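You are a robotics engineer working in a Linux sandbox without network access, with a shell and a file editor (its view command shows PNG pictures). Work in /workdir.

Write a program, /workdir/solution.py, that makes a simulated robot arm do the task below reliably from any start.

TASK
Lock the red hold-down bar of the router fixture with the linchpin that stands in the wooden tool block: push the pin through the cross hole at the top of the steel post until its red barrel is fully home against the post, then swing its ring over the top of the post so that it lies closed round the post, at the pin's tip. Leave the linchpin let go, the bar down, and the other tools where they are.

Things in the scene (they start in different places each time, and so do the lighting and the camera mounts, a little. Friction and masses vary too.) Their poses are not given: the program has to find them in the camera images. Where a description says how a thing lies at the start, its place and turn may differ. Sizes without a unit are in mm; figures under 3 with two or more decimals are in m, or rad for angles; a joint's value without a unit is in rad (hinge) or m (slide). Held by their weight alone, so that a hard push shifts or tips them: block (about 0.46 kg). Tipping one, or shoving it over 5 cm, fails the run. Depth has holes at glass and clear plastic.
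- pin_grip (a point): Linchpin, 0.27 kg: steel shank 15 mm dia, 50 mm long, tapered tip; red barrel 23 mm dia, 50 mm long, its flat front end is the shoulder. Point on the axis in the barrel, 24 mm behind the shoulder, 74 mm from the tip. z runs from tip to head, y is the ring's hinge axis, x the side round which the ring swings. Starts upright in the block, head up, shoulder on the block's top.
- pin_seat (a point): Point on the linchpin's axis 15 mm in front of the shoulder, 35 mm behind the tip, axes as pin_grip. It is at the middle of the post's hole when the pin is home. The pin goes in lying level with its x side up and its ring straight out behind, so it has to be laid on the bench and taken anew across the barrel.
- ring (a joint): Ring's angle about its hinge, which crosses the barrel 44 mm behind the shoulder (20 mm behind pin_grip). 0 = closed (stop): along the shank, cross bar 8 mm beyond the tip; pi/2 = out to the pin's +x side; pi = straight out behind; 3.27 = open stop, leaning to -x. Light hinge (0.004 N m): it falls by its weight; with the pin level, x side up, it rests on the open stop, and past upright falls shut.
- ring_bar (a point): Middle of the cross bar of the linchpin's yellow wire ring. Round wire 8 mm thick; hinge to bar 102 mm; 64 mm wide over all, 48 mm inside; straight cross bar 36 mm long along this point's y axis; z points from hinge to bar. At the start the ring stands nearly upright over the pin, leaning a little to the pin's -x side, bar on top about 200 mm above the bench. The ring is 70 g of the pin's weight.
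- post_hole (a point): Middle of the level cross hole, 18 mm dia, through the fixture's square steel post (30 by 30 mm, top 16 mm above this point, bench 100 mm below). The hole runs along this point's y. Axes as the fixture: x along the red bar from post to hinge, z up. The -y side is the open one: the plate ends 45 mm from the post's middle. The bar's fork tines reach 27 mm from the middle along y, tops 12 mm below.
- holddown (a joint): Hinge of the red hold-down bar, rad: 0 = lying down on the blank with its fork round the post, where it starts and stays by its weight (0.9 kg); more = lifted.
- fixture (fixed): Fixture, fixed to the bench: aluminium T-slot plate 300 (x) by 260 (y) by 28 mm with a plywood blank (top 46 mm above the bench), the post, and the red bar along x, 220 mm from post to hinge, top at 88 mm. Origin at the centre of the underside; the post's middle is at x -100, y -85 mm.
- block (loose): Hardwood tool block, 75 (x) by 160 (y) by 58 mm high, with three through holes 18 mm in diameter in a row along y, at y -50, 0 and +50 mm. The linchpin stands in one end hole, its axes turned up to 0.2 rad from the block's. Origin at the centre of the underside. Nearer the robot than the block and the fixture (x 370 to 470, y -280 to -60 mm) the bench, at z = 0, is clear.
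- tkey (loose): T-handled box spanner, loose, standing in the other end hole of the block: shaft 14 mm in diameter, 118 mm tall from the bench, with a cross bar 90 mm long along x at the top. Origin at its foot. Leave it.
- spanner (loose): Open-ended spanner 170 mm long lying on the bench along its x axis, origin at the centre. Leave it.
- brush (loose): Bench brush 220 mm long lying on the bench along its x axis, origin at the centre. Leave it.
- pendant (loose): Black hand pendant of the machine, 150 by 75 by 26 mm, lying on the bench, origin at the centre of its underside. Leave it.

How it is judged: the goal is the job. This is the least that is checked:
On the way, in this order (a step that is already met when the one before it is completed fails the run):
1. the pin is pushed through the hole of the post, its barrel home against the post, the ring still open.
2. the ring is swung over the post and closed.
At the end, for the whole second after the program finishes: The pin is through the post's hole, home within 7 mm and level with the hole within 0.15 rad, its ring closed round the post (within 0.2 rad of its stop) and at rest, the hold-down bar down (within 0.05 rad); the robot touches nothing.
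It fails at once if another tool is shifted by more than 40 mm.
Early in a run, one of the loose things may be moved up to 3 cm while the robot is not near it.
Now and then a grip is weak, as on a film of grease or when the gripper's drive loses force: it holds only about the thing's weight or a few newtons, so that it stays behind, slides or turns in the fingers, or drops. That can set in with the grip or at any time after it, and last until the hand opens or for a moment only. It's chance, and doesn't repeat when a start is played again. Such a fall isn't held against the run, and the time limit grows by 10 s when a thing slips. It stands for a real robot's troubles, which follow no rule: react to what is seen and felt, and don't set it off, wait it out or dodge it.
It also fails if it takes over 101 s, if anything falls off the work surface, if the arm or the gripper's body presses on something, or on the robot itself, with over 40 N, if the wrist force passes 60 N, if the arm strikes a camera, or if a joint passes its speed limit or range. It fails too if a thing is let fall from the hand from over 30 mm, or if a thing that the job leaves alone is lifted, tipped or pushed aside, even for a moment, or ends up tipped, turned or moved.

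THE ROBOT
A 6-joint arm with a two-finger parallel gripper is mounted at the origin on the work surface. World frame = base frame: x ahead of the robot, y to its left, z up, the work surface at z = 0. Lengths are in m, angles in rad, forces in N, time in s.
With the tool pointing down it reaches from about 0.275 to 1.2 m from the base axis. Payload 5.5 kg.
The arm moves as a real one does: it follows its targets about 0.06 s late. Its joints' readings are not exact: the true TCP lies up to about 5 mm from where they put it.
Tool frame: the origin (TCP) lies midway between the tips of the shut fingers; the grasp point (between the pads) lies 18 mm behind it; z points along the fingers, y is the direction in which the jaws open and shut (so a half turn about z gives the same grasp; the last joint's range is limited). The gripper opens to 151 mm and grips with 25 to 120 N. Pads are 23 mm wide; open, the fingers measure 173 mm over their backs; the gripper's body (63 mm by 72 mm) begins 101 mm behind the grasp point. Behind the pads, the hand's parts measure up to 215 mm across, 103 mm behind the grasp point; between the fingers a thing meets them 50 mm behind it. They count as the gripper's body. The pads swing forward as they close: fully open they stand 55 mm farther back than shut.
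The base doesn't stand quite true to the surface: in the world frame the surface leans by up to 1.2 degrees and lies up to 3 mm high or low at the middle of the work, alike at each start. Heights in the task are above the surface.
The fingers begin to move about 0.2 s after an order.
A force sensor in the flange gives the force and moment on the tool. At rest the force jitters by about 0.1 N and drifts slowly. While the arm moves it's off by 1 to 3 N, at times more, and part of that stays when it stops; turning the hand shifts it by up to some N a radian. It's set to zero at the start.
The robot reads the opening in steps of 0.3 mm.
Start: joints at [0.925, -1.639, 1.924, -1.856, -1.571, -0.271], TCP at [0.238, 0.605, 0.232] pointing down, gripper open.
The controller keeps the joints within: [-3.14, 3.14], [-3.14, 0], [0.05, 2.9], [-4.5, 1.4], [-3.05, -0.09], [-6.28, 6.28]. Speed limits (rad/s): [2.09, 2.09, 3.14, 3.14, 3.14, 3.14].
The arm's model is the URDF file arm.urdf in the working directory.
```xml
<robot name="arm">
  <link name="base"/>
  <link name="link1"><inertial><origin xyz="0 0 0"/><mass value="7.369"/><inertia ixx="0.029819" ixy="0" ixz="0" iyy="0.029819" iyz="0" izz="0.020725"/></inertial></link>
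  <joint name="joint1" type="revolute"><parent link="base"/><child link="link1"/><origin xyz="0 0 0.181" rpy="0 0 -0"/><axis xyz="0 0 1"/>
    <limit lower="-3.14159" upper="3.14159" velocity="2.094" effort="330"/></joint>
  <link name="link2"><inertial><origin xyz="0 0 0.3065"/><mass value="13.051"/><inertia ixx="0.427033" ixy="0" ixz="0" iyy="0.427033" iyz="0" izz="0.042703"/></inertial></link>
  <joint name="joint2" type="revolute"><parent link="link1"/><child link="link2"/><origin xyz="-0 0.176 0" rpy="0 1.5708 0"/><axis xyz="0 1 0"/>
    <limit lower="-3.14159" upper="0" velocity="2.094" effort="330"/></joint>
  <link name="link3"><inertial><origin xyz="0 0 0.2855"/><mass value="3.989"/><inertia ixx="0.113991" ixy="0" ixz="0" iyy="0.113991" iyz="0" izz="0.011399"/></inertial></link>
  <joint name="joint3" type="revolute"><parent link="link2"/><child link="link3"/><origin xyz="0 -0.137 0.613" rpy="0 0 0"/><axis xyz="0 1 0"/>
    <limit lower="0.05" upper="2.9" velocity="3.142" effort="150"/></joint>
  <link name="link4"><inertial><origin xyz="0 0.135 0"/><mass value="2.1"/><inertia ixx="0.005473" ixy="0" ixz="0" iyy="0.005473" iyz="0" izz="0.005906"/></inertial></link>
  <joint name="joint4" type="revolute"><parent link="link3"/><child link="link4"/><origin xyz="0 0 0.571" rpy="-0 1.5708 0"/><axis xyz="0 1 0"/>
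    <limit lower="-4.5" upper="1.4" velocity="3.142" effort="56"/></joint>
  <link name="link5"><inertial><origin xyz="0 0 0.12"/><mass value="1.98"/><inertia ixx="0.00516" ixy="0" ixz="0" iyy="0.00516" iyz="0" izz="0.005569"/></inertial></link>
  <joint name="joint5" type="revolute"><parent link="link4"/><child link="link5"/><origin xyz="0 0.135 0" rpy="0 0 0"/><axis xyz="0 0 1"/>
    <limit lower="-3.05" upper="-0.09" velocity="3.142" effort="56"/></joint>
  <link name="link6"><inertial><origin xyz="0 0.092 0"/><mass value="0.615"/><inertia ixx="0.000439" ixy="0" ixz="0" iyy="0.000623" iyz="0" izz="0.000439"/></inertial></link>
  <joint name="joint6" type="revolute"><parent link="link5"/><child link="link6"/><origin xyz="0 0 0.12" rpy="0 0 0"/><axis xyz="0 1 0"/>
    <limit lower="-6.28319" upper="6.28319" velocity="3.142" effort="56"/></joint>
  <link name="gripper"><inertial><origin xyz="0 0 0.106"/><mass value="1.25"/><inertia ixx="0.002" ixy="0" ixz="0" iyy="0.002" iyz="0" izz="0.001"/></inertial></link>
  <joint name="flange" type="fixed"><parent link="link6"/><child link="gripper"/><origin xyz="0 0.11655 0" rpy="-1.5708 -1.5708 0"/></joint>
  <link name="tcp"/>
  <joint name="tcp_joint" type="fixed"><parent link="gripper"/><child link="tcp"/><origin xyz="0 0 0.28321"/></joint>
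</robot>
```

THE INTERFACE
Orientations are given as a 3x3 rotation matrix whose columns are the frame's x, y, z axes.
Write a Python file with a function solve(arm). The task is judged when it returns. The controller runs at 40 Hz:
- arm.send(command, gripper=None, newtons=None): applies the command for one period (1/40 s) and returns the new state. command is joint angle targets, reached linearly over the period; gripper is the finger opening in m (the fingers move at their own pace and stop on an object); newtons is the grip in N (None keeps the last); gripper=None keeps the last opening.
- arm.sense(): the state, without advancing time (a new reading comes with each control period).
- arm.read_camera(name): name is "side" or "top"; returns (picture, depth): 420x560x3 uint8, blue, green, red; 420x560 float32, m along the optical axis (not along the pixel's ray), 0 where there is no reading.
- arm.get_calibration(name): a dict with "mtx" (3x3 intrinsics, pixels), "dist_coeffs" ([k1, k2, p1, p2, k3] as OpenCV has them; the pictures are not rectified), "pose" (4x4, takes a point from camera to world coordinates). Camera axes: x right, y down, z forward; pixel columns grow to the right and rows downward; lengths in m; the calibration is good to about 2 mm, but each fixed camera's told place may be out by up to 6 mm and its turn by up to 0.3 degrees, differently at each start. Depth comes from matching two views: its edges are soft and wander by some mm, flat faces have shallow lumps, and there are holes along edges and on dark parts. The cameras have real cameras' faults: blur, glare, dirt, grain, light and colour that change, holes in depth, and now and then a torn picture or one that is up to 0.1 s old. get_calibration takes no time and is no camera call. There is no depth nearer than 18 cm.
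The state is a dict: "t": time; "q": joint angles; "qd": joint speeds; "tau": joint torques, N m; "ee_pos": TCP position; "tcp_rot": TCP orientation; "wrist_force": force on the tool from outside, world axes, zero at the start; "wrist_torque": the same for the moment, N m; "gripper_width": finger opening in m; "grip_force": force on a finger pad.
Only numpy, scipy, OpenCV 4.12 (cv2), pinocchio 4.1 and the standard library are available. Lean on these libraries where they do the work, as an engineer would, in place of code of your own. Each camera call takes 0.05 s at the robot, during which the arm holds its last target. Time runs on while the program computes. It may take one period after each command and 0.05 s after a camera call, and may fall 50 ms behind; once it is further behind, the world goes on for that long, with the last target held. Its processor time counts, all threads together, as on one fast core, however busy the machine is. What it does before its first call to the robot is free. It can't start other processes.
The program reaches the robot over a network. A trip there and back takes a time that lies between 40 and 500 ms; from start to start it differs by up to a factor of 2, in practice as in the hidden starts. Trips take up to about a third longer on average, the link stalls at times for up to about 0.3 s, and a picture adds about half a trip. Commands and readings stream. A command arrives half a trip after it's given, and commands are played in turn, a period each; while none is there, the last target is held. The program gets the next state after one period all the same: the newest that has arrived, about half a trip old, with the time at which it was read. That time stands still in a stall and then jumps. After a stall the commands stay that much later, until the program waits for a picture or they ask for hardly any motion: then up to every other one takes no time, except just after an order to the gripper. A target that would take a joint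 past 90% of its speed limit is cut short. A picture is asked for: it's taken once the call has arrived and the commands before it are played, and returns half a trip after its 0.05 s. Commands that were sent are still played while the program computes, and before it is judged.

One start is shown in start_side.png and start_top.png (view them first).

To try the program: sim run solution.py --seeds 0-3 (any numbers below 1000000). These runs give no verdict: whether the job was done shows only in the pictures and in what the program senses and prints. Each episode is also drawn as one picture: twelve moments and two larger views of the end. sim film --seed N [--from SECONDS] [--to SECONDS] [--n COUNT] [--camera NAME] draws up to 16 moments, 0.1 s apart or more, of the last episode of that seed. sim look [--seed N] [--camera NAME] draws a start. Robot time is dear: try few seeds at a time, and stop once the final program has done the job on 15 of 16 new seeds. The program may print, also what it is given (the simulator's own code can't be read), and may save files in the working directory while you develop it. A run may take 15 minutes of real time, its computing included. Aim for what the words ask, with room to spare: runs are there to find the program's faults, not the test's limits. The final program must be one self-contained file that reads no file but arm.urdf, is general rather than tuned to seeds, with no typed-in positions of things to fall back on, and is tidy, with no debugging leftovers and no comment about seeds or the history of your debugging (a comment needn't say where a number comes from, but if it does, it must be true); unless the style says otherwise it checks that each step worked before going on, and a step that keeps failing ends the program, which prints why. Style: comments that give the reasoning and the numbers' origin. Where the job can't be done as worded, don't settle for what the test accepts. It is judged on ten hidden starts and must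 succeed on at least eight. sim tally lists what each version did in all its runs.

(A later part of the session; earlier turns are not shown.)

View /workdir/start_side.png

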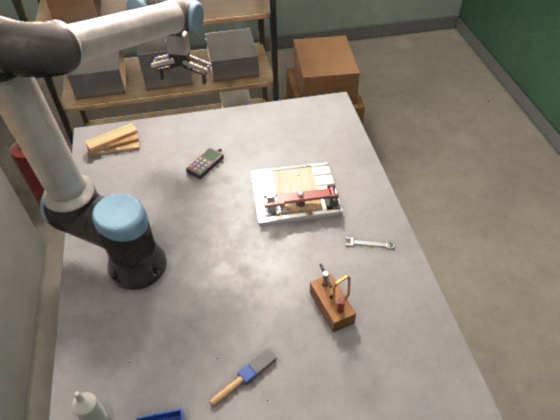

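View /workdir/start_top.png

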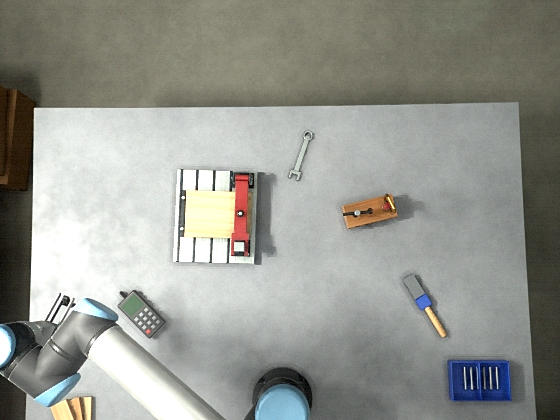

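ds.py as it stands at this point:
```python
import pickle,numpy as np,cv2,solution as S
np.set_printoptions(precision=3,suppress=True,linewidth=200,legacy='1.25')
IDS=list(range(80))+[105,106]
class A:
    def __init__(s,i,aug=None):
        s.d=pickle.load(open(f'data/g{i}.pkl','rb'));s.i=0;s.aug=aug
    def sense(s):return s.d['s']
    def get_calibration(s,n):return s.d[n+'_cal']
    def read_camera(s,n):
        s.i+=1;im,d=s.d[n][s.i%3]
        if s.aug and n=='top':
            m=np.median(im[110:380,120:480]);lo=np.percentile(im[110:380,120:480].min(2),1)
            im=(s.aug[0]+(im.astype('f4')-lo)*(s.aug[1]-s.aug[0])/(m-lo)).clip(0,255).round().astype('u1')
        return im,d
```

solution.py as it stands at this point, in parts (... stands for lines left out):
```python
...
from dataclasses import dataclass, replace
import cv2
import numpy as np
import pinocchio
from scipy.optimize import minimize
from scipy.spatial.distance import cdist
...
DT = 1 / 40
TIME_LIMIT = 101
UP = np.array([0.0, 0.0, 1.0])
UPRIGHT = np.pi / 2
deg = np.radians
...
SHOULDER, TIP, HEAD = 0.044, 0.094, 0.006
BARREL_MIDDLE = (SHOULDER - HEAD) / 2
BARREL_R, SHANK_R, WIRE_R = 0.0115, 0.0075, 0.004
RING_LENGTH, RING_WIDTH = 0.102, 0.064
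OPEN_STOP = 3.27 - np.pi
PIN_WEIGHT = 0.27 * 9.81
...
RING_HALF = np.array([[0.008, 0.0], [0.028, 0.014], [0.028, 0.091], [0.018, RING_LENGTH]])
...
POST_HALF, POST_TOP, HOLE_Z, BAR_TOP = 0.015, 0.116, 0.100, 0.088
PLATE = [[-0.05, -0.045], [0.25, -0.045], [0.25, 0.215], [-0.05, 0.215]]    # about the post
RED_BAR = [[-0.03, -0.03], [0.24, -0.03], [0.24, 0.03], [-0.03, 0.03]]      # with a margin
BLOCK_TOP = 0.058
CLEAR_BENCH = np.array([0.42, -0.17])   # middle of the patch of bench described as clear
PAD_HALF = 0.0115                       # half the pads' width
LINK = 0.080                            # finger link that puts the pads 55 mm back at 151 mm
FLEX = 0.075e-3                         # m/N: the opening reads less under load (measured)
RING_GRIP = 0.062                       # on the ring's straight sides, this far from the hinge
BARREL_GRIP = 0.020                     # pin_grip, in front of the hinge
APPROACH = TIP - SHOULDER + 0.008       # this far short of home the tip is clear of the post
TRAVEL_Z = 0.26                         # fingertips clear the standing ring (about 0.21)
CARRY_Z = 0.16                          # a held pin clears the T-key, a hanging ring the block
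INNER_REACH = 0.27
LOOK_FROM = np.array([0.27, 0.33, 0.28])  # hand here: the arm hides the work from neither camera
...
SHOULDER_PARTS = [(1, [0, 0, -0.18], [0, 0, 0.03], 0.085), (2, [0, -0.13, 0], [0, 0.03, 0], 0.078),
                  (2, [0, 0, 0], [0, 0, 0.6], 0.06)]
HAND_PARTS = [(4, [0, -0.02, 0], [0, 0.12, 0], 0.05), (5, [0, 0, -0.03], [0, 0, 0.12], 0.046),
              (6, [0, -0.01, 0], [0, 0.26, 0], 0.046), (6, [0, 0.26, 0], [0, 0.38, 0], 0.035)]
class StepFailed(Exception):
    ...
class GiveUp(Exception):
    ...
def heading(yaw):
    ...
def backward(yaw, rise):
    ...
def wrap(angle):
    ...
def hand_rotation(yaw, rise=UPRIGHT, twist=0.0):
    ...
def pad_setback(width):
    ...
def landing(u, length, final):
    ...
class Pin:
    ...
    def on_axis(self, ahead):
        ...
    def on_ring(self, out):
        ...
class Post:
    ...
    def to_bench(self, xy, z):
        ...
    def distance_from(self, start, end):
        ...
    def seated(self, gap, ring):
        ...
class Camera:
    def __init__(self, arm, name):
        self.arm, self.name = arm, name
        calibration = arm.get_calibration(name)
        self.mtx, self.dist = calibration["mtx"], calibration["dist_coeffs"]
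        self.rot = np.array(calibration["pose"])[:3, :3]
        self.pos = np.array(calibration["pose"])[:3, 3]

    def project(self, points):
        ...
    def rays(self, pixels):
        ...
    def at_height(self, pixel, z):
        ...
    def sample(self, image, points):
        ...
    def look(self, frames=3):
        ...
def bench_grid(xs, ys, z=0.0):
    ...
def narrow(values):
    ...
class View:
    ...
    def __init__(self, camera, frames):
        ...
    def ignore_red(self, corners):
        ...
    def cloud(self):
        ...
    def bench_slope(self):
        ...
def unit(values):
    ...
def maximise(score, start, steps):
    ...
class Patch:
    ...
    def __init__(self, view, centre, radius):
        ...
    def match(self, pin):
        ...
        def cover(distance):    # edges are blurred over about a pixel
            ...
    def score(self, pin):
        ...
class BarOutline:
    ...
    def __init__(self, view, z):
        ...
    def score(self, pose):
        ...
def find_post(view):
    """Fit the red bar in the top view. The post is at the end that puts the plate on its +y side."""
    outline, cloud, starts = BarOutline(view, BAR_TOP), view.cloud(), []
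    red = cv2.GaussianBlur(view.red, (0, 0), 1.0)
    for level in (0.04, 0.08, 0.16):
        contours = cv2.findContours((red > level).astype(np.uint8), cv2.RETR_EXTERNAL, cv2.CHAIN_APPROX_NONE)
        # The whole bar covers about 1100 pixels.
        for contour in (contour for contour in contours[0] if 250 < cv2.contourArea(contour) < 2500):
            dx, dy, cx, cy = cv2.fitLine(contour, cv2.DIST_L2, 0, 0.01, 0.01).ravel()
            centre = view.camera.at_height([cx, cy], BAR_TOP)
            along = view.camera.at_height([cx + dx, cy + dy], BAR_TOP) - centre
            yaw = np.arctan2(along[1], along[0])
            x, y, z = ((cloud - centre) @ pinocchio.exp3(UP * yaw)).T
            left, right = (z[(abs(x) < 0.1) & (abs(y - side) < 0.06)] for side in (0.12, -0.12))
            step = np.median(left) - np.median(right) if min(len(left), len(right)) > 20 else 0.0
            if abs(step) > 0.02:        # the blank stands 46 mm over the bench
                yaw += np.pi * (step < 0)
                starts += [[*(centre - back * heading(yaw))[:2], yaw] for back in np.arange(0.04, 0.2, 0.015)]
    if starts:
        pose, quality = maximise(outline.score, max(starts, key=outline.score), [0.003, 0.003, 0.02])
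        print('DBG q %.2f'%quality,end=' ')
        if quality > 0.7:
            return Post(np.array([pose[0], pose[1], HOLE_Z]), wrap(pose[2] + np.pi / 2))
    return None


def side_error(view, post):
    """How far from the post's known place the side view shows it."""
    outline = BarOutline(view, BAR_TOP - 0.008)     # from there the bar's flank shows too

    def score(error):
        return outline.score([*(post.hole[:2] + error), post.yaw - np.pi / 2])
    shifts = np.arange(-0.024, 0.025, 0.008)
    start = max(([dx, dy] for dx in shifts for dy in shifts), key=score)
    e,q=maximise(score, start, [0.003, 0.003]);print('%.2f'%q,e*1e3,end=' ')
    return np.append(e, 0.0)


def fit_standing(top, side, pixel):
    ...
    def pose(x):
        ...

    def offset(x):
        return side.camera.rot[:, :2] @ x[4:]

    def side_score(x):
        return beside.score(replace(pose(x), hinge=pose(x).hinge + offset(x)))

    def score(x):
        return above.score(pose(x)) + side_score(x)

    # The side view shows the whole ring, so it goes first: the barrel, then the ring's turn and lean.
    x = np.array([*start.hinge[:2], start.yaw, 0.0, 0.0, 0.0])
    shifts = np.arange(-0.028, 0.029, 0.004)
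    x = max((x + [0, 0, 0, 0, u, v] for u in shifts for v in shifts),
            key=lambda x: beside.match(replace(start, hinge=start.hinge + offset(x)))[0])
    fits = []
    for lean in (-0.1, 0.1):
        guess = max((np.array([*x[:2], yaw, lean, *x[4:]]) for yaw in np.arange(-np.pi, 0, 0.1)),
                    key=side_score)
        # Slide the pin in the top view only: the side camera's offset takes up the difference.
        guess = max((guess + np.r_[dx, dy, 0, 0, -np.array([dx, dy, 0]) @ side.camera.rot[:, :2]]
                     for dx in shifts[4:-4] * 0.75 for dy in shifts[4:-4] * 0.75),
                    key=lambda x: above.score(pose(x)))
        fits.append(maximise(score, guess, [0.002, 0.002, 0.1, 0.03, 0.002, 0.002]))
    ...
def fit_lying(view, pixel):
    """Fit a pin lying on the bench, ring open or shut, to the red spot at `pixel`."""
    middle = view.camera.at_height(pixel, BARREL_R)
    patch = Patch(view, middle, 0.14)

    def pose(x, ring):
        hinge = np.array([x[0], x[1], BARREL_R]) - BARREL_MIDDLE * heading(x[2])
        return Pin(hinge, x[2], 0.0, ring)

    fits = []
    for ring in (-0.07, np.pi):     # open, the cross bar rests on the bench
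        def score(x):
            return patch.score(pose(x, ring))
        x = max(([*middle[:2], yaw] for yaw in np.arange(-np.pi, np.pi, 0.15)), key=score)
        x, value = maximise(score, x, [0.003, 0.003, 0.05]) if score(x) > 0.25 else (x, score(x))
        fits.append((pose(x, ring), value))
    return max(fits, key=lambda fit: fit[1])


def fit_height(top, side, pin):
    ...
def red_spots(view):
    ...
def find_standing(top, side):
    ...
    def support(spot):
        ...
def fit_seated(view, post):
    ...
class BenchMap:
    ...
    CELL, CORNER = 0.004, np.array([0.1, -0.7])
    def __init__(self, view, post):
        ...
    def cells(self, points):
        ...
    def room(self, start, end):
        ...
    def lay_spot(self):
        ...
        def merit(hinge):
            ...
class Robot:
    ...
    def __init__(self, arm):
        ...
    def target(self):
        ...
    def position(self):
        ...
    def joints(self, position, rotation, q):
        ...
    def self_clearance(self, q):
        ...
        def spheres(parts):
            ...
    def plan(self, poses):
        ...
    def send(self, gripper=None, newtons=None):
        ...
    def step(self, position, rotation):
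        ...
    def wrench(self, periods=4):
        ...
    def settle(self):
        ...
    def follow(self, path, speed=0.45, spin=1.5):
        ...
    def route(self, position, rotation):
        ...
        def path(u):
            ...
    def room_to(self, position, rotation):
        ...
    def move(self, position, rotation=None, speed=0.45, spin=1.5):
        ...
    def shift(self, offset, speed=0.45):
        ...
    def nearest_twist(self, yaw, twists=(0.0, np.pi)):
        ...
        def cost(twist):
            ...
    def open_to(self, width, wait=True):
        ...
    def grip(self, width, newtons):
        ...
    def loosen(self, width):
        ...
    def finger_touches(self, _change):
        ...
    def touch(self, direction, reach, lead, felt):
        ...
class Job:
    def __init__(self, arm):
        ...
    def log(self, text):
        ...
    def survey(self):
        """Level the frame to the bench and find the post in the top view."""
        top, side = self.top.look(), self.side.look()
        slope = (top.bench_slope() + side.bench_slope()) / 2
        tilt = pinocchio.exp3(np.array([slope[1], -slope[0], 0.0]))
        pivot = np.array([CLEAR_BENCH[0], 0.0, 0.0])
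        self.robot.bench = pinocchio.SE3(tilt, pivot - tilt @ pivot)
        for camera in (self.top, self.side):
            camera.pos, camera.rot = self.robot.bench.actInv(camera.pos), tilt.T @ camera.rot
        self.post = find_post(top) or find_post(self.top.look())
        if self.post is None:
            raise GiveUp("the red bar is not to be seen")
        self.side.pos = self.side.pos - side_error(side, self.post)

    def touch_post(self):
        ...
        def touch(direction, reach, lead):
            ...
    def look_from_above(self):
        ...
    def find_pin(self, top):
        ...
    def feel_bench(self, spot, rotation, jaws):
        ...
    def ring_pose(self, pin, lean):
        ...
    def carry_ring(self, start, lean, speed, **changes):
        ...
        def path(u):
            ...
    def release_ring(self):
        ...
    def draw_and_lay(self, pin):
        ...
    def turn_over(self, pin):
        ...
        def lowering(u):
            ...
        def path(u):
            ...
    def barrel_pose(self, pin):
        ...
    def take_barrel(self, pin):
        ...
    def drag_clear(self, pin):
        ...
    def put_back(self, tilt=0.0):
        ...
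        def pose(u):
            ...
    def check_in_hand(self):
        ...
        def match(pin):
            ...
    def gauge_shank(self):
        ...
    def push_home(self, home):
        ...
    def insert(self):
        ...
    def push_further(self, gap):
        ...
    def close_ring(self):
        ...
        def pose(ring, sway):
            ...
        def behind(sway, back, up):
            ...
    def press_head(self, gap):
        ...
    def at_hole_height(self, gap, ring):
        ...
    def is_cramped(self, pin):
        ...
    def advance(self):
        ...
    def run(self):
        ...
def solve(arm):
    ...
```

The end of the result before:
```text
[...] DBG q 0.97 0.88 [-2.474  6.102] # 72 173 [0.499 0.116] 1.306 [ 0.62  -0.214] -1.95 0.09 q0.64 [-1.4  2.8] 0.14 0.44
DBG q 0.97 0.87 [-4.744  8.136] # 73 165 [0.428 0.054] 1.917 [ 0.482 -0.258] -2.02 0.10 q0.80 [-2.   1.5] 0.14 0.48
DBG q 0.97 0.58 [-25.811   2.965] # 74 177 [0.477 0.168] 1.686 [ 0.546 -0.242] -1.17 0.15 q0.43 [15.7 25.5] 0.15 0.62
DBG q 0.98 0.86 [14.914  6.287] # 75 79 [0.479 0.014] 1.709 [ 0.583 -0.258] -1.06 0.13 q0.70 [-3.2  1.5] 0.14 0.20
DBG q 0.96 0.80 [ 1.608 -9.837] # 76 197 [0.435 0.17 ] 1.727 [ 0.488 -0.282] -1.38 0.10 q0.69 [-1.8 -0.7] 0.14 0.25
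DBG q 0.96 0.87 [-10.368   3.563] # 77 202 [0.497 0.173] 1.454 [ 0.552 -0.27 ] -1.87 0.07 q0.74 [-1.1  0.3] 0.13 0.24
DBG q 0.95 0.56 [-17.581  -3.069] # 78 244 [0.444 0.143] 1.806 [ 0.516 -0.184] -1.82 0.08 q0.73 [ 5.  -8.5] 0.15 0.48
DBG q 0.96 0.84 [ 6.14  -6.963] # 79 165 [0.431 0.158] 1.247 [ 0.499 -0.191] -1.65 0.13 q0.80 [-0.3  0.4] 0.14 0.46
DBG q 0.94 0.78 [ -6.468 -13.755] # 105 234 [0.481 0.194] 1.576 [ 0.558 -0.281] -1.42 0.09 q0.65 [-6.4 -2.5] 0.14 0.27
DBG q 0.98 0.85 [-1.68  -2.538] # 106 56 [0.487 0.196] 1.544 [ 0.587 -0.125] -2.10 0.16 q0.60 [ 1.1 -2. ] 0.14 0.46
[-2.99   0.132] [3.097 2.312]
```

```bash
cd /workdir && python3 - <<'E'
s=open('solution.py').read()
def rep(a,b):
    global s
    assert s.count(a)==1,a
    s=s.replace(a,b)
rep("        print('DBG q %.2f'%quality,end=' ')\n","")
rep('''def side_error(view, post):
    """How far from the post's known place the side view shows it."""''','''def align_side(view, post):
    """Shift the side camera so that it shows the red bar where the top camera does."""''')
rep('''    e,q=maximise(score, start, [0.003, 0.003]);print('%.2f'%q,e*1e3,end=' ')
    return np.append(e, 0.0)
''','''    error, quality = maximise(score, start, [0.003, 0.003])
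    if quality > 0.7:       # from that side the bar is at times white with glare
        view.camera.pos, view.camera.doubt = view.camera.pos - [*error, 0.0], 0.007
''')
rep("        self.side.pos = self.side.pos - side_error(side, self.post)\n","        align_side(side, self.post)\n")
rep('''        self.pos = np.array(calibration["pose"])[:3, 3]
''','''        self.pos = np.array(calibration["pose"])[:3, 3]
        self.doubt = 0.02       # by how much it may disagree with the other camera
''')
rep('''        return above.score(pose(x)) + side_score(x)
''','''        excess = max(0.0, np.hypot(*x[4:]) - side.camera.doubt)
        return above.score(pose(x)) + side_score(x) - 0.5 * (excess / 0.01) ** 2

    def slid(x, step):
        """Moved in the top view only: the side camera's offset takes up the difference."""
        return x + np.r_[step, 0, 0, -np.append(step, 0) @ side.camera.rot[:, :2]]
''')
rep('''        # Slide the pin in the top view only: the side camera's offset takes up the difference.
        guess = max((guess + np.r_[dx, dy, 0, 0, -np.array([dx, dy, 0]) @ side.camera.rot[:, :2]]
                     for dx in shifts[4:-4] * 0.75 for dy in shifts[4:-4] * 0.75),
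                    key=lambda x: above.score(pose(x)))
''','''        # Try the top view round its own red spot, and round the place that the side view gives.
        agreed = np.linalg.solve(side.camera.rot[:2, :2].T, guess[4:])
        steps = np.arange(-0.009, 0.01, 0.003)
        guess = max((slid(guess, centre + [dx, dy]) for centre in (np.zeros(2), agreed)
                     for dx in steps for dy in steps), key=lambda x: above.score(pose(x)) - mistrust(x))
''')
rep('''    def score(x):
        excess = max(0.0, np.hypot(*x[4:]) - side.camera.doubt)
        return above.score(pose(x)) + side_score(x) - 0.5 * (excess / 0.01) ** 2
''','''    def mistrust(x):
        return 0.5 * (max(0.0, np.hypot(*x[4:]) - side.camera.doubt) / 0.01) ** 2

    def score(x):
        return above.score(pose(x)) + side_score(x) - mistrust(x)
''')
open('solution.py','w').write(s)
E
cat > t4.py <<'E'
from ds import *
from multiprocessing import Pool
def one(i,aug):
    j=S.Job(A(i,aug))
    try:j.survey()
    except S.GiveUp:return None
    v=j.top.look();sv=j.side.look();v.ignore_red(j.post.to_bench(S.RED_BAR,.088));p,q,of=S.find_standing(v,sv)
    if p is None:return None
    return np.r_[j.post.hole[:2]*1e3,j.post.yaw,p.hinge[:2]*1e3,p.yaw,S.UPRIGHT-p.ring,q,np.linalg.norm(of)*1e3]
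def f(i):
    r=one(i,None);o='%d %s'%(i,r[3:]);m=np.median(A(i).d['top'][0][0][110:380,120:480])
    if 100<m<220:
        for aug in((-25,55),(-40,45),(110,290),(130,340),(150,210)):
            x=one(i,aug)
            if x is None:o+='  %s NONE'%(aug,);continue
            d=x-r
            if np.hypot(*d[:2])>2 or abs(d[2])>.01 or np.hypot(*d[3:5])>5 or abs(d[5])>.12 or abs(d[6])>.06 or x[7]<.47:o+='  %s %s q%.2f'%(aug,d[:7].round(2),x[7])
    return o
if __name__=='__main__':
    for o in Pool(6).map(f,IDS):print(o)
E
nproc; OMP_NUM_THREADS=1 OPENBLAS_NUM_THREADS=1 python3 t4.py
```

```text
4
0 [600.678 -88.829  -1.591   0.084   0.705   2.622]
1 [ 460.361 -298.203   -1.607    0.097    0.766    5.212]  (-40, 45) [ 0.26 -0.11  0.    1.42 -0.48 -0.18 -0.01] q0.57  (130, 340) [-3.17 -0.86 -0.   -1.77 -0.89  0.06 -0.02] q0.68
2 [ 631.43  -175.249   -2.101    0.109    0.683    6.015]
3 [ 511.3   -190.185   -1.858    0.126    0.804    4.696]  (130, 340) [  -0.76   -0.05   -0.   -250.23  551.88    0.48   -0.08] q0.22
4 [ 509.161 -268.821   -1.866    0.131    0.736    4.04 ]  (130, 340) [   0.92   -0.57   -0.   -272.94  620.57    2.29   -0.09] q0.17
5 [ 566.042 -293.59    -2.091    0.096    0.772    3.591]  (130, 340) NONE  (150, 210) [  -0.1     0.14    0.   -345.01  625.32    2.04   -0.04] q0.14
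6 [ 617.264 -200.823   -1.557    0.095    0.752    5.793]  (130, 340) [   0.03   -0.44    0.    -20.32 -100.13    3.05   -0.09] q0.20  (150, 210) [  -0.33    0.23    0.   -387.2   544.48   -0.05    0.05] q0.17
7 [ 474.1   -209.652   -1.376    0.145    0.728    4.335]  (130, 340) [  1.9    0.    -0.01   0.4  -15.15   0.07  -0.07] q0.64
8 [ 578.723 -320.414   -1.723    0.117    0.791    3.636]
9 [502.446 -71.456  -1.439   0.109   0.614   4.385]
10 [ 547.461 -415.509   -1.329    0.147    0.764    1.9  ]
11 [ 528.964 -372.598   -1.735    0.083    0.623    7.331]
12 [ 450.62  -209.179   -1.872    0.126    0.717    6.634]  (-40, 45) [-0.21 -1.66  0.01  2.01  1.86  0.01 -0.02] q0.64  (130, 340) [-3.25  1.93 -0.01 -5.48 -6.88 -0.44  0.03] q0.53
13 [ 508.808 -385.572   -1.855    0.097    0.714    2.61 ]
14 [ 527.125 -226.075   -1.571    0.144    0.776    1.813]
15 [ 527.932 -368.35    -1.547    0.129    0.754    6.482]  (-25, 55) [-0.12 -0.29  0.    0.4   9.02  0.02 -0.07] q0.64  (-40, 45) [-0.4  -0.12  0.    1.3   6.72 -0.   -0.04] q0.62  (130, 340) NONE
16 [ 492.02  -239.233   -1.178    0.081    0.72     3.193]  (-40, 45) [-0.01 -0.74  0.01  7.16  1.33 -0.02  0.03] q0.62  (110, 290) [-0.12  0.13 -0.01 -0.43 -0.11 -0.03 -0.  ] q0.70  (130, 340) [ 0.15  1.01 -0.03 -0.1  -3.62 -0.12 -0.07] q0.60
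17 [ 507.693 -273.271   -1.415    0.096    0.759    1.531]
18 [ 550.017 -328.094   -1.393    0.138    0.746    3.087]
19 [ 575.491 -205.509   -1.557    0.081    0.756    4.803]  (110, 290) [ 0.59  0.24 -0.02 -2.15  0.   -0.3  -0.03] q0.56  (130, 340) NONE
20 [ 502.038 -244.067   -1.234    0.08     0.822    5.053]  (130, 340) [   0.53   -0.53   -0.   -239.57  593.92    3.72    0.34] q0.15
21 [ 622.21  -163.262   -1.827    0.079    0.684    5.943]  (150, 210) [  -0.22    0.02    0.   -358.24  509.12    2.6     0.06] q0.19
22 [ 582.741 -381.592   -1.488    0.073    0.789    1.072]  (110, 290) [ 2.07 -0.24  0.    1.84 -7.54  0.04  0.05] q0.74  (130, 340) [ 3.5   0.25  0.    2.63 -6.68  0.03  0.04] q0.73
23 [ 506.202 -294.133   -1.848    0.143    0.779    1.09 ]  (110, 290) NONE  (130, 340) NONE
24 [ 534.744 -124.864   -1.905    0.082    0.704    3.853]
25 [ 480.426 -220.539   -1.177    0.138    0.757    4.502]  (130, 340) [-1.94 -1.21 -0.   -1.06 -0.99  0.01  0.04] q0.59  (150, 210) [   0.16    0.18    0.   -201.13  558.34    1.32   -0.09] q0.22
26 [ 513.41  -273.992   -1.907    0.14     0.767    8.158]  (130, 340) [  0.04  -0.37  -0.    -7.15 -13.07   0.09  -0.04] q0.67  (150, 210) [   0.08    0.34   -0.   -219.02  647.28   -1.57    0.07] q0.27
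27 [ 500.692 -213.913   -1.94     0.071    0.824    5.489]  (110, 290) [ 0.57 -0.07 -0.01 -3.5  -1.58  3.28 -0.01] q0.63  (130, 340) NONE
28 [ 545.36  -403.271   -1.059    0.135    0.731    7.665]
29 [ 498.244 -231.097   -1.618    0.082    0.8      7.011]  (110, 290) [   0.97    0.19   -0.   -327.4   508.2     1.95    0.11] q0.20  (130, 340) NONE
30 [ 579.05  -247.504   -1.834    0.121    0.675    3.352]  (-25, 55) [-0.08  0.23 -0.   -3.07 -0.31  0.13  0.02] q0.53  (130, 340) [ -1.94   0.14  -0.01  -8.35 -14.81   0.04  -0.04] q0.50
31 [ 497.654 -222.748   -1.6      0.082    0.716   18.848]  (130, 340) [ 0.28 -0.42 -0.   -4.19 -4.1  -0.06 -0.01] q0.57
32 [ 536.58  -142.452   -1.409    0.087    0.767    2.961]
33 [ 548.764 -315.645   -1.701    0.089    0.702    3.372]  (-40, 45) [-0.81 -0.16  0.    2.13 12.5   3.14 -0.08] q0.54  (110, 290) [ 0.93 -0.41 -0.   -3.32 15.09  3.13 -0.01] q0.53  (130, 340) NONE
34 [ 525.103 -230.68    -1.169    0.084    0.811    4.07 ]
35 [ 514.44  -340.105   -1.338    0.131    0.751    7.018]
36 [ 573.231 -341.752   -1.273    0.135    0.73     5.794]
37 [ 485.648 -129.003   -1.896    0.105    0.704    1.599]
38 [ 526.401 -326.953   -1.71     0.101    0.744    0.882]  (-40, 45) [-0.46  0.26  0.   -1.08  0.31 -0.16  0.01] q0.56  (130, 340) [-1.29 -0.51 -0.01 -1.29 15.12  3.09 -0.04] q0.57
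39 [ 602.553 -131.177   -1.804    0.099    0.67     7.163]  (130, 340) NONE
40 [ 558.746 -251.828   -1.876    0.134    0.769    6.355]  (-40, 45) [ 0.04  0.9  -0.01 -3.15  4.59 -0.02 -0.04] q0.62
41 [ 577.632 -265.829   -1.326    0.093    0.692    5.771]  (130, 340) [-1.96 -1.45 -0.01 -3.24 -0.98  0.01 -0.01] q0.63
42 [ 525.955 -197.143   -1.174    0.086    0.723    2.919]  (130, 340) [-3.02 -0.8  -0.01 -0.58 -1.14 -0.02  0.  ] q0.51
43 [ 591.107 -212.026   -1.638    0.128    0.737    6.416]  (-40, 45) [-0.15  0.09 -0.   -1.31  0.5   0.13  0.01] q0.55  (130, 340) NONE
44 [ 573.211 -238.901   -1.738    0.133    0.75     5.061]  (130, 340) NONE
45 [ 574.388 -417.603   -1.362    0.162    0.764    0.673]
46 [ 554.173 -324.329   -1.317    0.135    0.778    3.169]
47 [ 522.937 -280.807   -1.151    0.137    0.689    2.651]
48 [ 554.491 -104.195   -1.781    0.096    0.676    3.088]  (-25, 55) [-0.01  0.05 -0.   -5.41  3.16  0.04  0.03] q0.60  (-40, 45) [ 0.01  0.    0.   -3.3   3.    0.12  0.11] q0.60
49 [ 543.903 -274.865   -1.117    0.098    0.772    7.543]  (130, 340) [-1.42 -0.31 -0.01 -2.09 -1.56  0.06 -0.01] q0.66
50 [ 493.689 -284.136   -1.582    0.142    0.698    4.947]
51 [ 588.627 -385.387   -1.253    0.128    0.765    2.352]  (-25, 55) [ 0.14  0.18 -0.   -4.6   6.99 -0.   -0.05] q0.61  (-40, 45) [ 0.1   0.16 -0.    5.41  6.99 -0.01 -0.02] q0.54  (130, 340) NONE
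52 [ 570.513 -318.664   -1.953    0.087    0.702    5.974]  (130, 340) [   0.71   -0.76   -0.   -288.85  605.59    1.8    -0.07] q0.18
53 [ 550.282 -307.061   -1.494    0.14     0.732    5.648]  (130, 340) [  -0.32   -0.67    0.   -252.02  677.37    2.82    0.15] q0.19
54 [ 500.325 -230.345   -1.811    0.135    0.654    7.235]
55 [ 505.813 -130.087   -1.147    0.105    0.775    4.252]  (130, 340) [ 0.33 -0.81 -0.01 -4.72 -2.74 -0.08 -0.01] q0.57
56 [ 529.482 -160.459   -1.837    0.2      0.567    3.245]
57 [ 579.245 -307.98    -1.394    0.112    0.713    3.284]
58 [ 615.506 -133.015   -1.925    0.121    0.663    7.122]  (-25, 55) [ 0.3  -0.94  0.01  0.32  0.05  0.2   0.01] q0.51  (-40, 45) [ 0.42 -1.21  0.01  1.38  8.99  0.03 -0.07] q0.54  (110, 290) [-0.22  0.54 -0.02 -4.01 -1.9   0.2   0.12] q0.55  (130, 340) NONE  (150, 210) [ 0.11 -0.39  0.    2.15  7.66 -0.01 -0.06] q0.62
59 [ 541.913 -222.28    -1.107    0.095    0.773    4.793]  (110, 290) NONE  (130, 340) NONE
60 [ 569.536 -382.793   -1.4      0.139    0.652    7.655]
61 [ 550.268 -265.695   -1.159    0.143    0.621    1.456]
62 [ 524.017 -186.089   -1.446    0.081    0.764    2.466]  (130, 340) [   1.29   -0.16   -0.   -272.16  497.03    4.33    0.03] q0.15  (150, 210) [  -0.29   -0.12    0.   -270.93  505.4     1.18   -0.03] q0.17
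63 [ 498.46  -141.679   -1.754    0.076    0.771    5.348]  (130, 340) [   1.23    0.19   -0.   -255.67  485.38    3.14    0.1 ] q0.20
64 [ 557.643 -341.869   -1.452    0.15     0.768    0.534]  (-25, 55) [ 0.1  -0.43  0.   -5.34 -0.82 -0.04  0.02] q0.63
65 [ 649.779 -218.042   -2.183    0.07     0.66     6.4  ]
66 [ 586.19  -269.876   -1.611    0.101    0.699   10.612]
67 [ 564.137 -297.107   -1.873    0.102    0.77     4.95 ]
68 [ 572.882 -202.666   -1.427    0.121    0.719    4.241]
69 [ 569.065 -294.434   -1.586    0.134    0.624    2.043]
70 [ 628.477 -313.736   -2.039    0.074    0.802    5.676]  (130, 340) NONE
71 [ 496.066 -169.066   -1.848    0.13     0.735    3.693]  (-40, 45) [-0.61 -0.54  0.   16.39 -0.58  0.01 -0.06] q0.58
72 [ 620.094 -213.507   -1.952    0.085    0.637    3.079]  (110, 290) NONE  (130, 340) NONE
73 [ 482.179 -257.557   -2.014    0.104    0.796    2.439]  (-40, 45) [ 0.15  1.45 -0.01  0.64 -9.33  0.21  0.01] q0.50  (150, 210) [   0.02    0.21   -0.   -278.27  646.37    2.68    0.06] q0.20
74 [ 545.758 -242.114   -1.155    0.148    0.764   20.169]  (110, 290) NONE  (130, 340) NONE
75 [ 582.808 -257.527   -1.067    0.129    0.704    3.791]
76 [ 488.123 -281.652   -1.382    0.103    0.691    1.851]  (110, 290) NONE  (130, 340) NONE
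77 [ 552.2   -270.517   -1.871    0.076    0.743    1.185]
78 [ 516.347 -184.197   -1.824    0.079    0.733   11.614]
79 [ 498.559 -191.16    -1.645    0.13     0.803    0.456]
105 [ 557.947 -280.609   -1.42     0.087    0.648    6.798]
106 [ 587.027 -124.769   -2.097    0.161    0.596    2.328]
```

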